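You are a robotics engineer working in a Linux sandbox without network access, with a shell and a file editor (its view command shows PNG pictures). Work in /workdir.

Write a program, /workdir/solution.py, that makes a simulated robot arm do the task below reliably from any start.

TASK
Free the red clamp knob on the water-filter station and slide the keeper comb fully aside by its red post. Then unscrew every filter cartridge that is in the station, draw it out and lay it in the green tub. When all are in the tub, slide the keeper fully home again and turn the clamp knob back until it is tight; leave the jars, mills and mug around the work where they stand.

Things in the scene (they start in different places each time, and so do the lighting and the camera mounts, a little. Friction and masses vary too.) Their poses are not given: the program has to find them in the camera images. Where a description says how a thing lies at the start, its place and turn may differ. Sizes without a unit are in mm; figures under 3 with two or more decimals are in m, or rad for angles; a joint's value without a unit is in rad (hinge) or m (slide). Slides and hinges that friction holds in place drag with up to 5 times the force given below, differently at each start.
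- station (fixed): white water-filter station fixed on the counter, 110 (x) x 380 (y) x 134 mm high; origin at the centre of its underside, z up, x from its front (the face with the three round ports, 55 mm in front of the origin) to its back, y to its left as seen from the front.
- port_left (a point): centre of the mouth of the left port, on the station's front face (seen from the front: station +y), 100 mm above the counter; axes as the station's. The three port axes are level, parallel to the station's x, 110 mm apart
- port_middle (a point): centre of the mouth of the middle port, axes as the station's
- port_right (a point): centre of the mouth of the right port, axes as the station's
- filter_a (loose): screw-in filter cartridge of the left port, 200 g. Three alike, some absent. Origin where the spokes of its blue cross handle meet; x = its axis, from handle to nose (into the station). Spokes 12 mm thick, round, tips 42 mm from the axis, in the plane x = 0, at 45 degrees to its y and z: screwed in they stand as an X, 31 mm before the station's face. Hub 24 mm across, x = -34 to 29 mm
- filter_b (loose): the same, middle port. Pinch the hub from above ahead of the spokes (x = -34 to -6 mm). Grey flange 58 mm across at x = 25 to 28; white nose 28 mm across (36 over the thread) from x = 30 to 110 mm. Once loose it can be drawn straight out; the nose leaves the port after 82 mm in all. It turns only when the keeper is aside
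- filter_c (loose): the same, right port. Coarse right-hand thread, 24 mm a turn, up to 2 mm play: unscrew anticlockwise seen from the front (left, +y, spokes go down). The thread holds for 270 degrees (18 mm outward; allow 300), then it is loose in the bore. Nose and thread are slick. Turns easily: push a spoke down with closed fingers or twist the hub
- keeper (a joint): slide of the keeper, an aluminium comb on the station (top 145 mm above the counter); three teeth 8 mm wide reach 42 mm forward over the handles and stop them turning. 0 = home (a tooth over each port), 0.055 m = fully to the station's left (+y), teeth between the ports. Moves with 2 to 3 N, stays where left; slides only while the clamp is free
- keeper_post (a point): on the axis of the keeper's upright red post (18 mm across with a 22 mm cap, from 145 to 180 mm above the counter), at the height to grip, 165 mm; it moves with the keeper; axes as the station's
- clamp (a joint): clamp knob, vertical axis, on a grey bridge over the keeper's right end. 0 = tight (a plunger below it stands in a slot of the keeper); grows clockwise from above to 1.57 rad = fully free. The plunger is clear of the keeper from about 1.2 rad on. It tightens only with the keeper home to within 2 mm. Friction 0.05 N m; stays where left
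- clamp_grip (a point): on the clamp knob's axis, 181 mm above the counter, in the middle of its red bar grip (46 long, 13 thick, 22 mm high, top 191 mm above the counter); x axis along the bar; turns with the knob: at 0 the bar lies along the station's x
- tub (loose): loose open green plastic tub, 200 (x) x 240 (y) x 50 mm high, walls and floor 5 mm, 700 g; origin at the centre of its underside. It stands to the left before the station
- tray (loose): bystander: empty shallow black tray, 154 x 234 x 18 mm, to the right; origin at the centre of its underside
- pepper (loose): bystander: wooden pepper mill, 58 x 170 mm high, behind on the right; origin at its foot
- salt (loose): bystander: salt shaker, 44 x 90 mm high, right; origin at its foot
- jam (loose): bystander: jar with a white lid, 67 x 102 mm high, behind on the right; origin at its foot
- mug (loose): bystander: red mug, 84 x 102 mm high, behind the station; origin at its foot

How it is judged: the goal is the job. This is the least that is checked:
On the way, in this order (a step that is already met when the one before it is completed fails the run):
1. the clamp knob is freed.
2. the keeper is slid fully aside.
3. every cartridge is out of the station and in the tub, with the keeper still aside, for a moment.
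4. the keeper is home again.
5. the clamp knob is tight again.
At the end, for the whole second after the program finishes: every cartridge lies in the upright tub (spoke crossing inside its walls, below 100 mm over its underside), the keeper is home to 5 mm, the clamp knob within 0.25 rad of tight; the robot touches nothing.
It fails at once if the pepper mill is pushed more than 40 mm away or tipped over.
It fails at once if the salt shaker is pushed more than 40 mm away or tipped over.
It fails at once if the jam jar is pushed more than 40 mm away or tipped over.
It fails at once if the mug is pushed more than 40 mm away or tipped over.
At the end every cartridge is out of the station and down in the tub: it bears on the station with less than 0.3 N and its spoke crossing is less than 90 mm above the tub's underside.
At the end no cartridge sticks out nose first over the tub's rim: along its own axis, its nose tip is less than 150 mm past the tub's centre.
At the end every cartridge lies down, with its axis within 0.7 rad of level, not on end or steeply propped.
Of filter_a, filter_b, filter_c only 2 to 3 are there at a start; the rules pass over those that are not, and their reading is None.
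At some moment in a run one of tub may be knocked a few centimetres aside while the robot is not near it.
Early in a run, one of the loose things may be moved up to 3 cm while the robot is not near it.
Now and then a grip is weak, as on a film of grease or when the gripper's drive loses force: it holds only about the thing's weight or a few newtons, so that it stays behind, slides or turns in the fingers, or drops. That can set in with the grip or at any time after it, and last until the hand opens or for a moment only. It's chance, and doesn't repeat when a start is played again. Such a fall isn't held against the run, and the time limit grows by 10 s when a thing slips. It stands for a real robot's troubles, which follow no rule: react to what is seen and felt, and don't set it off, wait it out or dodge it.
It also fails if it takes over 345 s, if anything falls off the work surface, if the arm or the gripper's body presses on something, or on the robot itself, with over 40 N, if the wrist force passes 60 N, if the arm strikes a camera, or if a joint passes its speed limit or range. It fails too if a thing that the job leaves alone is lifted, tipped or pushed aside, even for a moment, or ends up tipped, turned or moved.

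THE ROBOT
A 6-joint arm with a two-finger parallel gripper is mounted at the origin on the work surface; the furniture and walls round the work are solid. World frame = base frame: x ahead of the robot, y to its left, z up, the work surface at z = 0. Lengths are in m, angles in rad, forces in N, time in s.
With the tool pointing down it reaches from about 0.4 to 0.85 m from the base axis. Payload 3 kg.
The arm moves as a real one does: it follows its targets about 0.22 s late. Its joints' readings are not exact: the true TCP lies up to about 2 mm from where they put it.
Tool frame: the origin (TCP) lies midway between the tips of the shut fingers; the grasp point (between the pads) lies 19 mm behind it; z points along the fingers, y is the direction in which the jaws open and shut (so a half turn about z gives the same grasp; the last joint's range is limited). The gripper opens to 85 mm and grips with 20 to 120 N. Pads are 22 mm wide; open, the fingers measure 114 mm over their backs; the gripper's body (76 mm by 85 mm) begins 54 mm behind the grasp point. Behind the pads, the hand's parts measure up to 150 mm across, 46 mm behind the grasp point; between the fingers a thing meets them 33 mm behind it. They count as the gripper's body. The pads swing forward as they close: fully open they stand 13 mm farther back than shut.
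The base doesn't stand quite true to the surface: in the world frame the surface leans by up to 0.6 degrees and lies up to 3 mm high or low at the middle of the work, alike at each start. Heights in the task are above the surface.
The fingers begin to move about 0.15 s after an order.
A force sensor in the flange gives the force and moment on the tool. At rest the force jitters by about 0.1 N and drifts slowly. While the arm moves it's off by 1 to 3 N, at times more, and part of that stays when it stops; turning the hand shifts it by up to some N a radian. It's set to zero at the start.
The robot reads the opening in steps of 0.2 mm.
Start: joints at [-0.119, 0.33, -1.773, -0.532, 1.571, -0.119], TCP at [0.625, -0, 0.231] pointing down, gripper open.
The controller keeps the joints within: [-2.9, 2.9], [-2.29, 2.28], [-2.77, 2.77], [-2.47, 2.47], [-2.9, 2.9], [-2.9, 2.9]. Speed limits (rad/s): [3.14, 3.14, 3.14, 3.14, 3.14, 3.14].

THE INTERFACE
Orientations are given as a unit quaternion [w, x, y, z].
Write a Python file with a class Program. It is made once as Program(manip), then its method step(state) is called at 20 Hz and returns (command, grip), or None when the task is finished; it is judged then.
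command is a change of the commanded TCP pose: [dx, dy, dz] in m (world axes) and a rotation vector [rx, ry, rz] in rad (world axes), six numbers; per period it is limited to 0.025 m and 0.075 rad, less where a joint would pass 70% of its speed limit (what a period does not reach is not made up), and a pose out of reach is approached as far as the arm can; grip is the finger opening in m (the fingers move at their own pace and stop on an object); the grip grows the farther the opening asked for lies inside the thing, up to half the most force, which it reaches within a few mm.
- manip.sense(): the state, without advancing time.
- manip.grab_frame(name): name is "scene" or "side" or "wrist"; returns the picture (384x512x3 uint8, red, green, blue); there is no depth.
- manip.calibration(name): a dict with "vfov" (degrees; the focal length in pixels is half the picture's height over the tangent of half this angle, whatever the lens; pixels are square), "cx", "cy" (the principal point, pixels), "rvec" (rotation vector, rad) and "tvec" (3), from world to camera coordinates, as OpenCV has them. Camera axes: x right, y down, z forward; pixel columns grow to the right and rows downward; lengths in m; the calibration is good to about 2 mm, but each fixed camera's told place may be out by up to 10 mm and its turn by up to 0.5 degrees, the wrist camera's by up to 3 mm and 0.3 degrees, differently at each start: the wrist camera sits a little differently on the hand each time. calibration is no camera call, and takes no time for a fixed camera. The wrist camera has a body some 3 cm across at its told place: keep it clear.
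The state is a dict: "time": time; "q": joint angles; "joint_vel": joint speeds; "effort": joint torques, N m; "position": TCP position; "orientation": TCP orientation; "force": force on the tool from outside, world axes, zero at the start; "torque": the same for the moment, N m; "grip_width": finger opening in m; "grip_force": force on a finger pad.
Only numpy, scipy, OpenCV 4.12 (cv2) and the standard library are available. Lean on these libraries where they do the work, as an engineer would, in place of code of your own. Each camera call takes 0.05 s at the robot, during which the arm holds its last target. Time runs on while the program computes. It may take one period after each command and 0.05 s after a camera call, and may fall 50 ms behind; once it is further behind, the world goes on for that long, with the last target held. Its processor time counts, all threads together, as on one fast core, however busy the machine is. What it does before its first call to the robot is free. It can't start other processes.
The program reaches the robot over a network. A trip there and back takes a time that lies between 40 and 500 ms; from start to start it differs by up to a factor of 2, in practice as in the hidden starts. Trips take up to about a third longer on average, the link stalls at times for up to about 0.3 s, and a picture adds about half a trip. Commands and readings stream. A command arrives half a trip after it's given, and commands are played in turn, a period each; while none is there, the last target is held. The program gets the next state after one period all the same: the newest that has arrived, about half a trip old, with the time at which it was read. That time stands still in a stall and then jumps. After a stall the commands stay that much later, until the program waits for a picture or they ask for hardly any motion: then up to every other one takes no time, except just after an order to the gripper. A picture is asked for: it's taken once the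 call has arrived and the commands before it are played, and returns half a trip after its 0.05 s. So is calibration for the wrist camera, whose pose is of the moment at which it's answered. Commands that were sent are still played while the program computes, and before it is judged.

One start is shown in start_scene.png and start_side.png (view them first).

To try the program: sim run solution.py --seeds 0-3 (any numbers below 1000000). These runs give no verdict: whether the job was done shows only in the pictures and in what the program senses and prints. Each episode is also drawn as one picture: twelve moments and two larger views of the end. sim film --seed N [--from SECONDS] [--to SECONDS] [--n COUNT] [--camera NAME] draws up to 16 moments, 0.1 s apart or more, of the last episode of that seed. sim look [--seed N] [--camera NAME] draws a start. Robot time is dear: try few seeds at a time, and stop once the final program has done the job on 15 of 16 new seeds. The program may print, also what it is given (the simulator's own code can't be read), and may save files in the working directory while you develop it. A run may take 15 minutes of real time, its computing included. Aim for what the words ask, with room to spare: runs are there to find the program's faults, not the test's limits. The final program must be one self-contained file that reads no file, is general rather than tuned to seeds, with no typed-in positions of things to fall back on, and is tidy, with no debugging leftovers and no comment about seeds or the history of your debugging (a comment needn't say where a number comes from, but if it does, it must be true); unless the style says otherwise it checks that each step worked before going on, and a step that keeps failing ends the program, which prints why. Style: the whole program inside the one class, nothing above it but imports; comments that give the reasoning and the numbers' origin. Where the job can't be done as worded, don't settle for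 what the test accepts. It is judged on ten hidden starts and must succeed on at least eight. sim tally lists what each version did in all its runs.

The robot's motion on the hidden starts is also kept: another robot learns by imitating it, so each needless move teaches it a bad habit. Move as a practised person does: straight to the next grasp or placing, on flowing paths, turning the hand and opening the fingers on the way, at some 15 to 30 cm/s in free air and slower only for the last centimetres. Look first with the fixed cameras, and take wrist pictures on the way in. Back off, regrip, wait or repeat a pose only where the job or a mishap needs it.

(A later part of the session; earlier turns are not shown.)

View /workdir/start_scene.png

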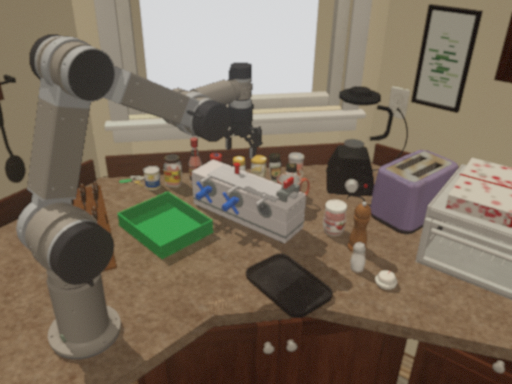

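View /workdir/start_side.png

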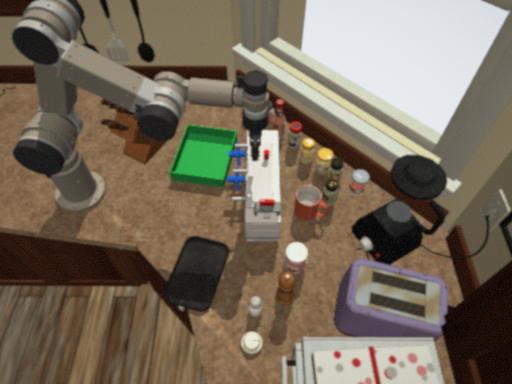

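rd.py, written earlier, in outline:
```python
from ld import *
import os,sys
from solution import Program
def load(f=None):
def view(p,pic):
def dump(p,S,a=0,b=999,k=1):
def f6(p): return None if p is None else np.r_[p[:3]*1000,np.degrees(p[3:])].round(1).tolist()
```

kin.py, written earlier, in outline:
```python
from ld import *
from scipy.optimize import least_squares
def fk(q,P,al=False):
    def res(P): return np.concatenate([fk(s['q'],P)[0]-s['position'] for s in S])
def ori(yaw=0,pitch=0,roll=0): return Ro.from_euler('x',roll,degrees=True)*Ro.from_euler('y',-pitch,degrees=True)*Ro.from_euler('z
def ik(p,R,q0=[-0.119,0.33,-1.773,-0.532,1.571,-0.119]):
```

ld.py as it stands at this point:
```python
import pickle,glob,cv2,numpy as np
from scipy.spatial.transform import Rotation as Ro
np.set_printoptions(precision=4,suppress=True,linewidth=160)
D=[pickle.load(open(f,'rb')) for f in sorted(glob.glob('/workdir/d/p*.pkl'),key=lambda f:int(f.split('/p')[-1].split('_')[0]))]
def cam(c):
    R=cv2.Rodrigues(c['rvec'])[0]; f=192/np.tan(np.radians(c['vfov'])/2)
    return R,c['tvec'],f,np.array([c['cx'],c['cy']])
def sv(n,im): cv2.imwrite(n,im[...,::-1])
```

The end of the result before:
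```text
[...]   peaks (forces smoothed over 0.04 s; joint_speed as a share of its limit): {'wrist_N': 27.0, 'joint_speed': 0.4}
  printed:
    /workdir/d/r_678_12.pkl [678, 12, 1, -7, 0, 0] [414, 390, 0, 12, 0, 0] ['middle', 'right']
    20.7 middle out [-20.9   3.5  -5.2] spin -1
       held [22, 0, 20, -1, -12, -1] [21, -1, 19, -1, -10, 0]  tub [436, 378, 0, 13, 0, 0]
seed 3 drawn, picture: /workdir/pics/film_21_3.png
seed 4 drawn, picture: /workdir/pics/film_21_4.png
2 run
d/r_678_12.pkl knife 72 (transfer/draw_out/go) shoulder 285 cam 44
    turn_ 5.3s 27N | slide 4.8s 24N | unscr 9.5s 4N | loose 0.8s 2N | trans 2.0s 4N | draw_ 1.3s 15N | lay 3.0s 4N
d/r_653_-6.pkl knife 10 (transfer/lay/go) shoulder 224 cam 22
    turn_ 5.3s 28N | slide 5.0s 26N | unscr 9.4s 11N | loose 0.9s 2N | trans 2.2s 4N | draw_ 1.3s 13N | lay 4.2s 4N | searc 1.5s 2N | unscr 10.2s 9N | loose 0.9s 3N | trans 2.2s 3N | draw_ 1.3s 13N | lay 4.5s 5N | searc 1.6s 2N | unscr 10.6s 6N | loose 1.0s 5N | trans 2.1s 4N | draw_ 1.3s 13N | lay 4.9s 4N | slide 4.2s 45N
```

```bash
cd /workdir; python3 rd.py 71.5 76 2 d/r_653_-6.pkl | cut -c1-125; python3 -c "
from rd import *
from kin import fk,P as PP
p,S,P=load('d/r_678_12.pkl')
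for s in S[-50::4]: print(round(s[0]['time'],2),s[0]['q'],fk(s[0]['q'],PP,1)[2][1],s[0]['position'],s[0]['effort'])
p,S,P=load('d/r_653_-6.pkl')
W=[x[1] for x in P if x[0]=='wrist']
sv('m.png',np.hstack([W[3],W[7],W[11]]))"
```

View /workdir/pics/film_21_4.png

View /workdir/m.png

```text
 71.57 p [-333.2  125.7  189.5] c [-326.6  125.1  189.9] F [ 0.4 -0.7 -0.8] T [-0.08 -0.16 -0.01] w 43.9/42 gf 0 slide_keeper
 71.67 p [-333.2  125.5  189.7] c [-308.6  124.   191.2] F [ 0.2 -0.6 -0.6] T [-0.08 -0.15 -0.  ] w 43.9/42 gf 0 slide_keeper
 71.78 p [-333.2  125.4  189.6] c [-284.3  122.6  193. ] F [ 0.5 -0.2  1.2] T [-0.06 -0.15 -0.  ] w 42.0/42 gf 0 slide_keeper
 71.79 p [-333.4  125.4  189. ] c [-259.6  121.1  194.9] F [-0.1 -0.1 -0.9] T [-0.07 -0.11 -0.01] w 42.0/42 gf 0 slide_keeper
 71.79 p [-333.4  125.4  189. ] c [-234.9  119.6  196.7] F [-0.1 -0.1 -0.9] T [-0.07 -0.11 -0.01] w 42.0/42 gf 0 slide_keeper
 72.06 p [-308.5  123.8  190.3] c [-210.2  118.2  198.5] F [-0.1 -0.4 -1.3] T [-0.08 -0.16  0.  ] w 42.0/42 gf 0 slide_keeper
 72.16 p [-298.7  122.6  191.6] c [-185.5  116.7  200.4] F [ 0.1 -0.4 -1.8] T [-0.08 -0.1   0.01] w 42.0/42 gf 0 slide_keeper
 72.28 p [-280.3  120.9  193.4] c [-160.9  115.2  202.2] F [-1.6 -0.7 -0.2] T [-0.06 -0.1  -0.  ] w 42.0/42 gf 0 slide_keeper
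 72.37 p [-261.4  119.3  195.1] c [-136.2  113.8  204. ] F [ 0.4 -0.4 -0.5] T [-0.06 -0.12 -0.  ] w 42.0/42 gf 0 slide_keeper
 72.45 p [-242.5  117.8  196.7] c [-111.5  112.3  205.8] F [-0.8 -1.5  0.3] T [-0.05 -0.11  0.01] w 42.0/42 gf 0 slide_keeper
 72.56 p [-216.7  115.9  198.8] c [-86.8 110.9 207.7] F [ 0.5 -0.2  0.1] T [-0.05 -0.1  -0.01] w 42.0/42 gf 0 slide_keeper/go
 72.67 p [-188.3  114.1  200.9] c [-62.1 109.4 209.5] F [ 2.   0.1 -1.8] T [-0.03 -0.1   0.  ] w 42.0/42 gf 0 slide_keeper/go
 72.78 p [-163.7  112.7  202.7] c [-37.4 107.9 211.3] F [-1.5 -0.7 -1.4] T [-0.04 -0.09 -0.  ] w 42.0/42 gf 0 slide_keeper/go
 72.87 p [-141.2  111.7  204.4] c [-13.1 106.5 213. ] F [-0.6  0.1 -1.3] T [-0.03 -0.07 -0.01] w 42.0/42 gf 0 slide_keeper/go
 72.97 p [-116.6  110.9  206.2] c [  4.9 105.4 212.8] F [-0.5 -0.1 -0.9] T [-0.01 -0.06  0.01] w 42.0/42 gf 0 slide_keeper/go
 73.06 p [-94.  110.3 207.8] c [ 11.5 105.  208.8] F [ 1.3 -1.9 -0.3] T [-0.02 -0.04  0.  ] w 42.0/42 gf 0 slide_keeper/go
 73.17 p [-67.4 109.9 209.8] c [ 12.  105.  201.6] F [-0.8 -1.3 -0.7] T [-0.   -0.03  0.  ] w 42.0/42 gf 0 slide_keeper/go
 73.28 p [-41.2 109.7 211.7] c [ 12. 105. 192.] F [ 0.9  0.2 -0.4] T [-0.01 -0.04 -0.  ] w 42.0/42 gf 0 slide_keeper/go
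 73.38 p [-19.7 108.5 212.4] c [ 12.  105.  181.2] F [ 1.4 -0.3 -1.5] T [-0.   -0.05  0.  ] w 42.0/42 gf 0 slide_keeper/go
 73.47 p [ -4.8 107.6 210.9] c [ 12.  105.  170.3] F [ 0.6 -0.6 -0.8] T [ 0.   -0.04 -0.01] w 42.0/42 gf 0 slide_keeper/go
 73.57 p [  3.4 106.8 207.3] c [ 12.  105.  160.5] F [0.2 0.  0.3] T [ 0.   -0.03 -0.  ] w 42.0/42 gf 0 slide_keeper/pinch/ar
 73.67 p [  8.2 106.1 200.9] c [ 12.  105.  155.1] F [ 0.2 -0.3 -0.5] T [ 0. -0. -0.] w 42.0/42 gf 0 slide_keeper/pinch/arriv
 73.77 p [ 12.5 105.7 194.8] c [ 12. 105. 154.] F [-0.1 -0.3 -0.4] T [-0.01  0.01 -0.  ] w 42.0/42 gf 0 slide_keeper/pinch/ar
 73.87 p [ 14.4 105.4 185.9] c [ 12. 105. 154.] F [-0.6 -1.2 -0.6] T [ 0.  0. -0.] w 42.0/42 gf 0 slide_keeper/pinch/arrive
 73.97 p [ 13.7 105.2 173.5] c [ 12. 105. 154.] F [-0.1  0.4 -1.1] T [-0.    0.01 -0.  ] w 42.0/42 gf 0 slide_keeper/pinch/ar
 74.07 p [ 13.2 105.1 165.2] c [ 12. 105. 154.] F [-0.5  0.3 -0.8] T [0. 0. 0.] w 42.0/42 gf 0 slide_keeper/pinch/arrive
 74.17 p [ 12.8 105.  159.3] c [ 12. 105. 154.] F [ 1.2  0.1 -0.8] T [-0.    0.01  0.  ] w 42.0/20 gf 0 slide_keeper/pinch
 74.27 p [ 12.6 105.  156.9] c [ 12. 105. 154.] F [ 0.9 -0.3 -0. ] T [-0. -0. -0.] w 42.0/20 gf 0 slide_keeper/pinch
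 74.37 p [ 12.5 105.  155.7] c [ 12. 105. 154.] F [ 0.7 -0.3  0.2] T [-0.   -0.01 -0.01] w 42.0/20 gf 0 slide_keeper/pinch
 74.42 p [ 12.4 105.  155.3] c [ 12. 105. 154.] F [ 0.2 -0.4  0.4] T [-0.01 -0.01 -0.01] w 42.0/20 gf 0 slide_keeper/pinch
 74.42 p [ 12.4 105.  155.3] c [ 12. 105. 154.] F [ 0.2 -0.4  0.4] T [-0.01 -0.01 -0.01] w 42.0/20 gf 0 slide_keeper/pinch
 74.67 p [ 12.5 105.  155. ] c [ 12. 105. 154.] F [-3.4  1.8  4.5] T [0.45 0.68 0.01] w 20.2/20 gf 35 slide_keeper/pinch
 74.77 p [ 12.5 105.  155. ] c [ 12.  104.2 154. ] F [-3.4  1.7  4.6] T [ 0.41  0.67 -0.  ] w 20.2/20 gf 35 slide_keeper/go
 74.87 p [ 12.5 105.  155. ] c [ 12.  100.3 154. ] F [-3.9  2.   4.9] T [ 0.42  0.68 -0.  ] w 20.2/20 gf 35 slide_keeper/go
 74.96 p [ 12.5 105.  155. ] c [ 12.   93.2 154. ] F [-3.7  1.9  4.8] T [0.41 0.68 0.  ] w 20.2/20 gf 35 slide_keeper/go
 75.07 p [ 12.5 105.  155. ] c [ 12.   85.4 154. ] F [-3.6  1.8  4.8] T [ 0.4   0.67 -0.  ] w 20.2/20 gf 35 slide_keeper/go
 75.17 p [ 12.5 103.4 154.8] c [ 12.   77.5 154. ] F [-6.3  5.8 13.8] T [ 1.01  1.11 -0.01] w 20.2/20 gf 35 slide_keeper/go
 75.22 p [ 12.6 102.  154.7] c [ 12.   69.6 154. ] F [-10.9   5.8  19.3] T [1.02 1.83 0.  ] w 20.2/20 gf 36 slide_keeper/go
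24.25 [-0.0706  0.1883 -2.2501 -0.6631  1.5817  0.0522] [ 0.0676 -0.0048  0.631 ] [0.4567 0.0445 0.1216] [ 16.6625 -60.6752  37.2286   5.5345   1.6292   1.4483]
24.47 [-0.0382  0.0919 -2.1892 -0.4501  1.5897  0.07  ] [ 0.0332 -0.0013  0.6359] [0.4404 0.0617 0.1517] [ 19.5507 -51.4098  36.6497   2.3432   1.7243   1.4398]
24.66 [ 0.0373  0.0626 -2.1639 -0.3716  1.6039  0.1122] [0.0226 0.0008 0.6367] [0.428  0.0977 0.162 ] [ 18.8179 -51.3007  38.6626   2.3836   1.6694   1.4685]
24.86 [ 0.1334  0.0588 -2.1401 -0.3313  1.6221  0.1661] [0.0211 0.0028 0.6368] [0.4164 0.1425 0.1672] [ 18.6344 -30.2505  39.8565   2.3877   1.7523   1.4642]
25.07 [ 0.2369  0.0669 -2.1042 -0.3003  1.6428  0.2235] [0.0235 0.0057 0.6366] [0.4053 0.1909 0.174 ] [18.4095  4.3855 40.3486  2.5485  1.6335  1.4179]
25.26 [ 0.3306  0.0938 -2.0589 -0.2736  1.6624  0.2745] [0.0321 0.011  0.6358] [0.3943 0.2357 0.1771] [18.3695  3.4606 40.9585  2.6079  1.6768  1.4623]
25.46 [ 0.4248  0.1338 -1.998  -0.2448  1.6829  0.3239] [0.044  0.0199 0.6342] [0.3829 0.2825 0.1803] [18.1532  2.2735 41.5857  2.7231  1.7055  1.405 ]
25.67 [ 0.5178  0.1865 -1.9195 -0.2115  1.7036  0.3702] [0.0583 0.0332 0.6311] [0.371  0.3313 0.1836] [18.0124  0.3651 42.2857  2.9038  1.7962  1.3317]
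25.86 [ 0.5978  0.2436 -1.8335 -0.176   1.7216  0.4073] [0.0722 0.0491 0.6267] [0.3601 0.3762 0.1866] [17.4245 -2.3256 42.4866  2.9402  1.7839  1.348 ]
25.98 [ 0.6429  0.2807 -1.7766 -0.1524  1.7319  0.4268] [0.0802 0.0601 0.6232] [0.3533 0.4028 0.1884] [15.718  -6.7739 40.9331  2.6135  1.6705  1.3217]
26.55 [ 0.6915  0.3294 -1.699  -0.1158  1.7427  0.4478] [0.0902 0.0747 0.6179] [0.3463 0.4334 0.1905] [15.3174 -9.7494 40.4571  2.2279  1.785   1.3135]
26.75 [ 0.693   0.3388 -1.6974 -0.1157  1.7419  0.4482] [0.0925 0.0769 0.6168] [0.3457 0.4337 0.186 ] [15.3365 -4.0461 39.1772 -9.5605 -2.1134  1.3623]
26.94 [ 0.698   0.3829 -1.6957 -0.1404  1.7018  0.4493] [0.1036 0.0869 0.6112] [0.3516 0.4305 0.1649] [ 15.5632  -5.2687  39.2573 -13.2322  -1.6076   1.2957]
```

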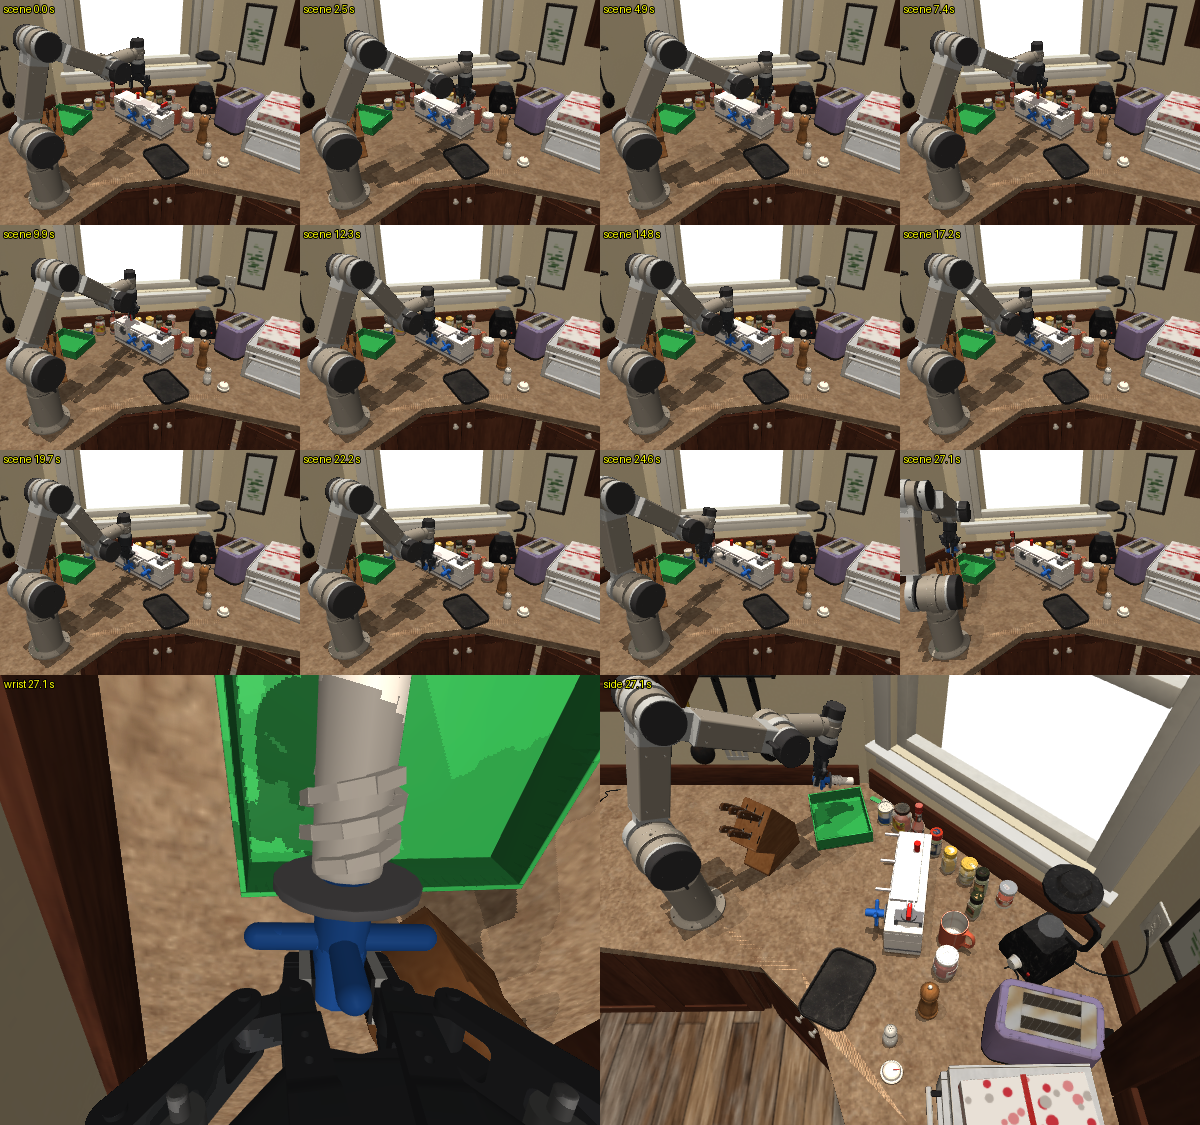

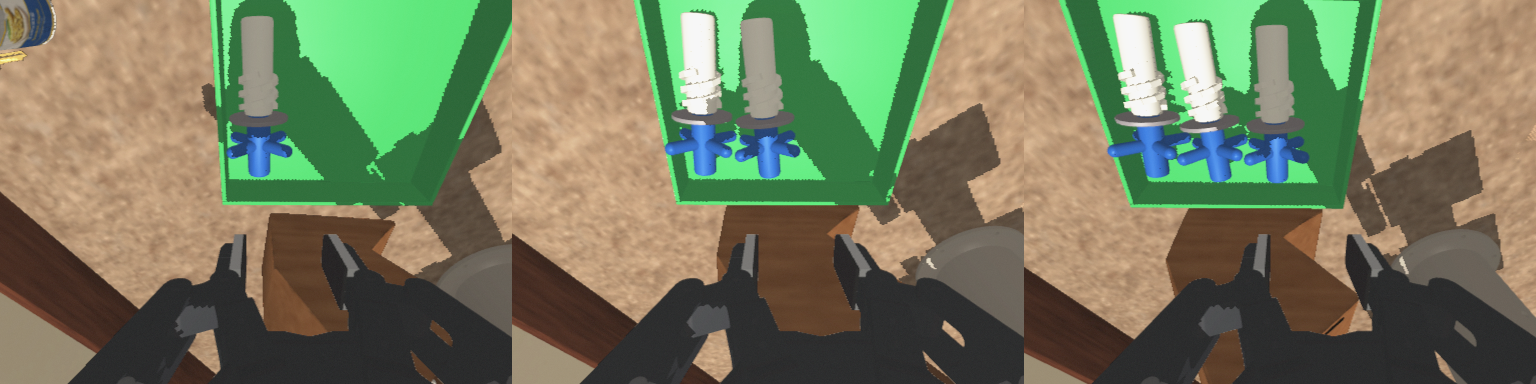

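```bash
cd /workdir; python3 -c "
from ld import *
log,P=pickle.load(open('d/k3.pkl','rb'))
g=lambda im:cv2.resize((255*(im/255.)**.55).astype(np.uint8),None,fx=4,fy=4,interpolation=cv2.INTER_CUBIC)
sv('m.png',np.vstack([np.hstack([g(d['side'][:130,:160]) for d in L]) for L in ([P[0],D[0],D[2]],[D[5],D[6],D[7]])]))
for d in P[:1]+D: R,t,f,c=cam(d['side_c']); print(-R.T@t)
"; sim film --seed 4 --from 24 --to 27.1 --n 4 --camera side
```

View /workdir/m.png

```text
[ 0.6198 -0.8216  1.2081]
[ 0.638  -0.8183  1.2148]
[ 0.6202 -0.8229  1.1912]
[ 0.6198 -0.8216  1.2081]
[ 0.6441 -0.8209  1.2106]
[ 0.6268 -0.8184  1.2155]
[ 0.6215 -0.8242  1.2186]
[ 0.6467 -0.8289  1.2029]
[ 0.621  -0.8397  1.1879]
picture: /workdir/pics/part_2_4.png
```

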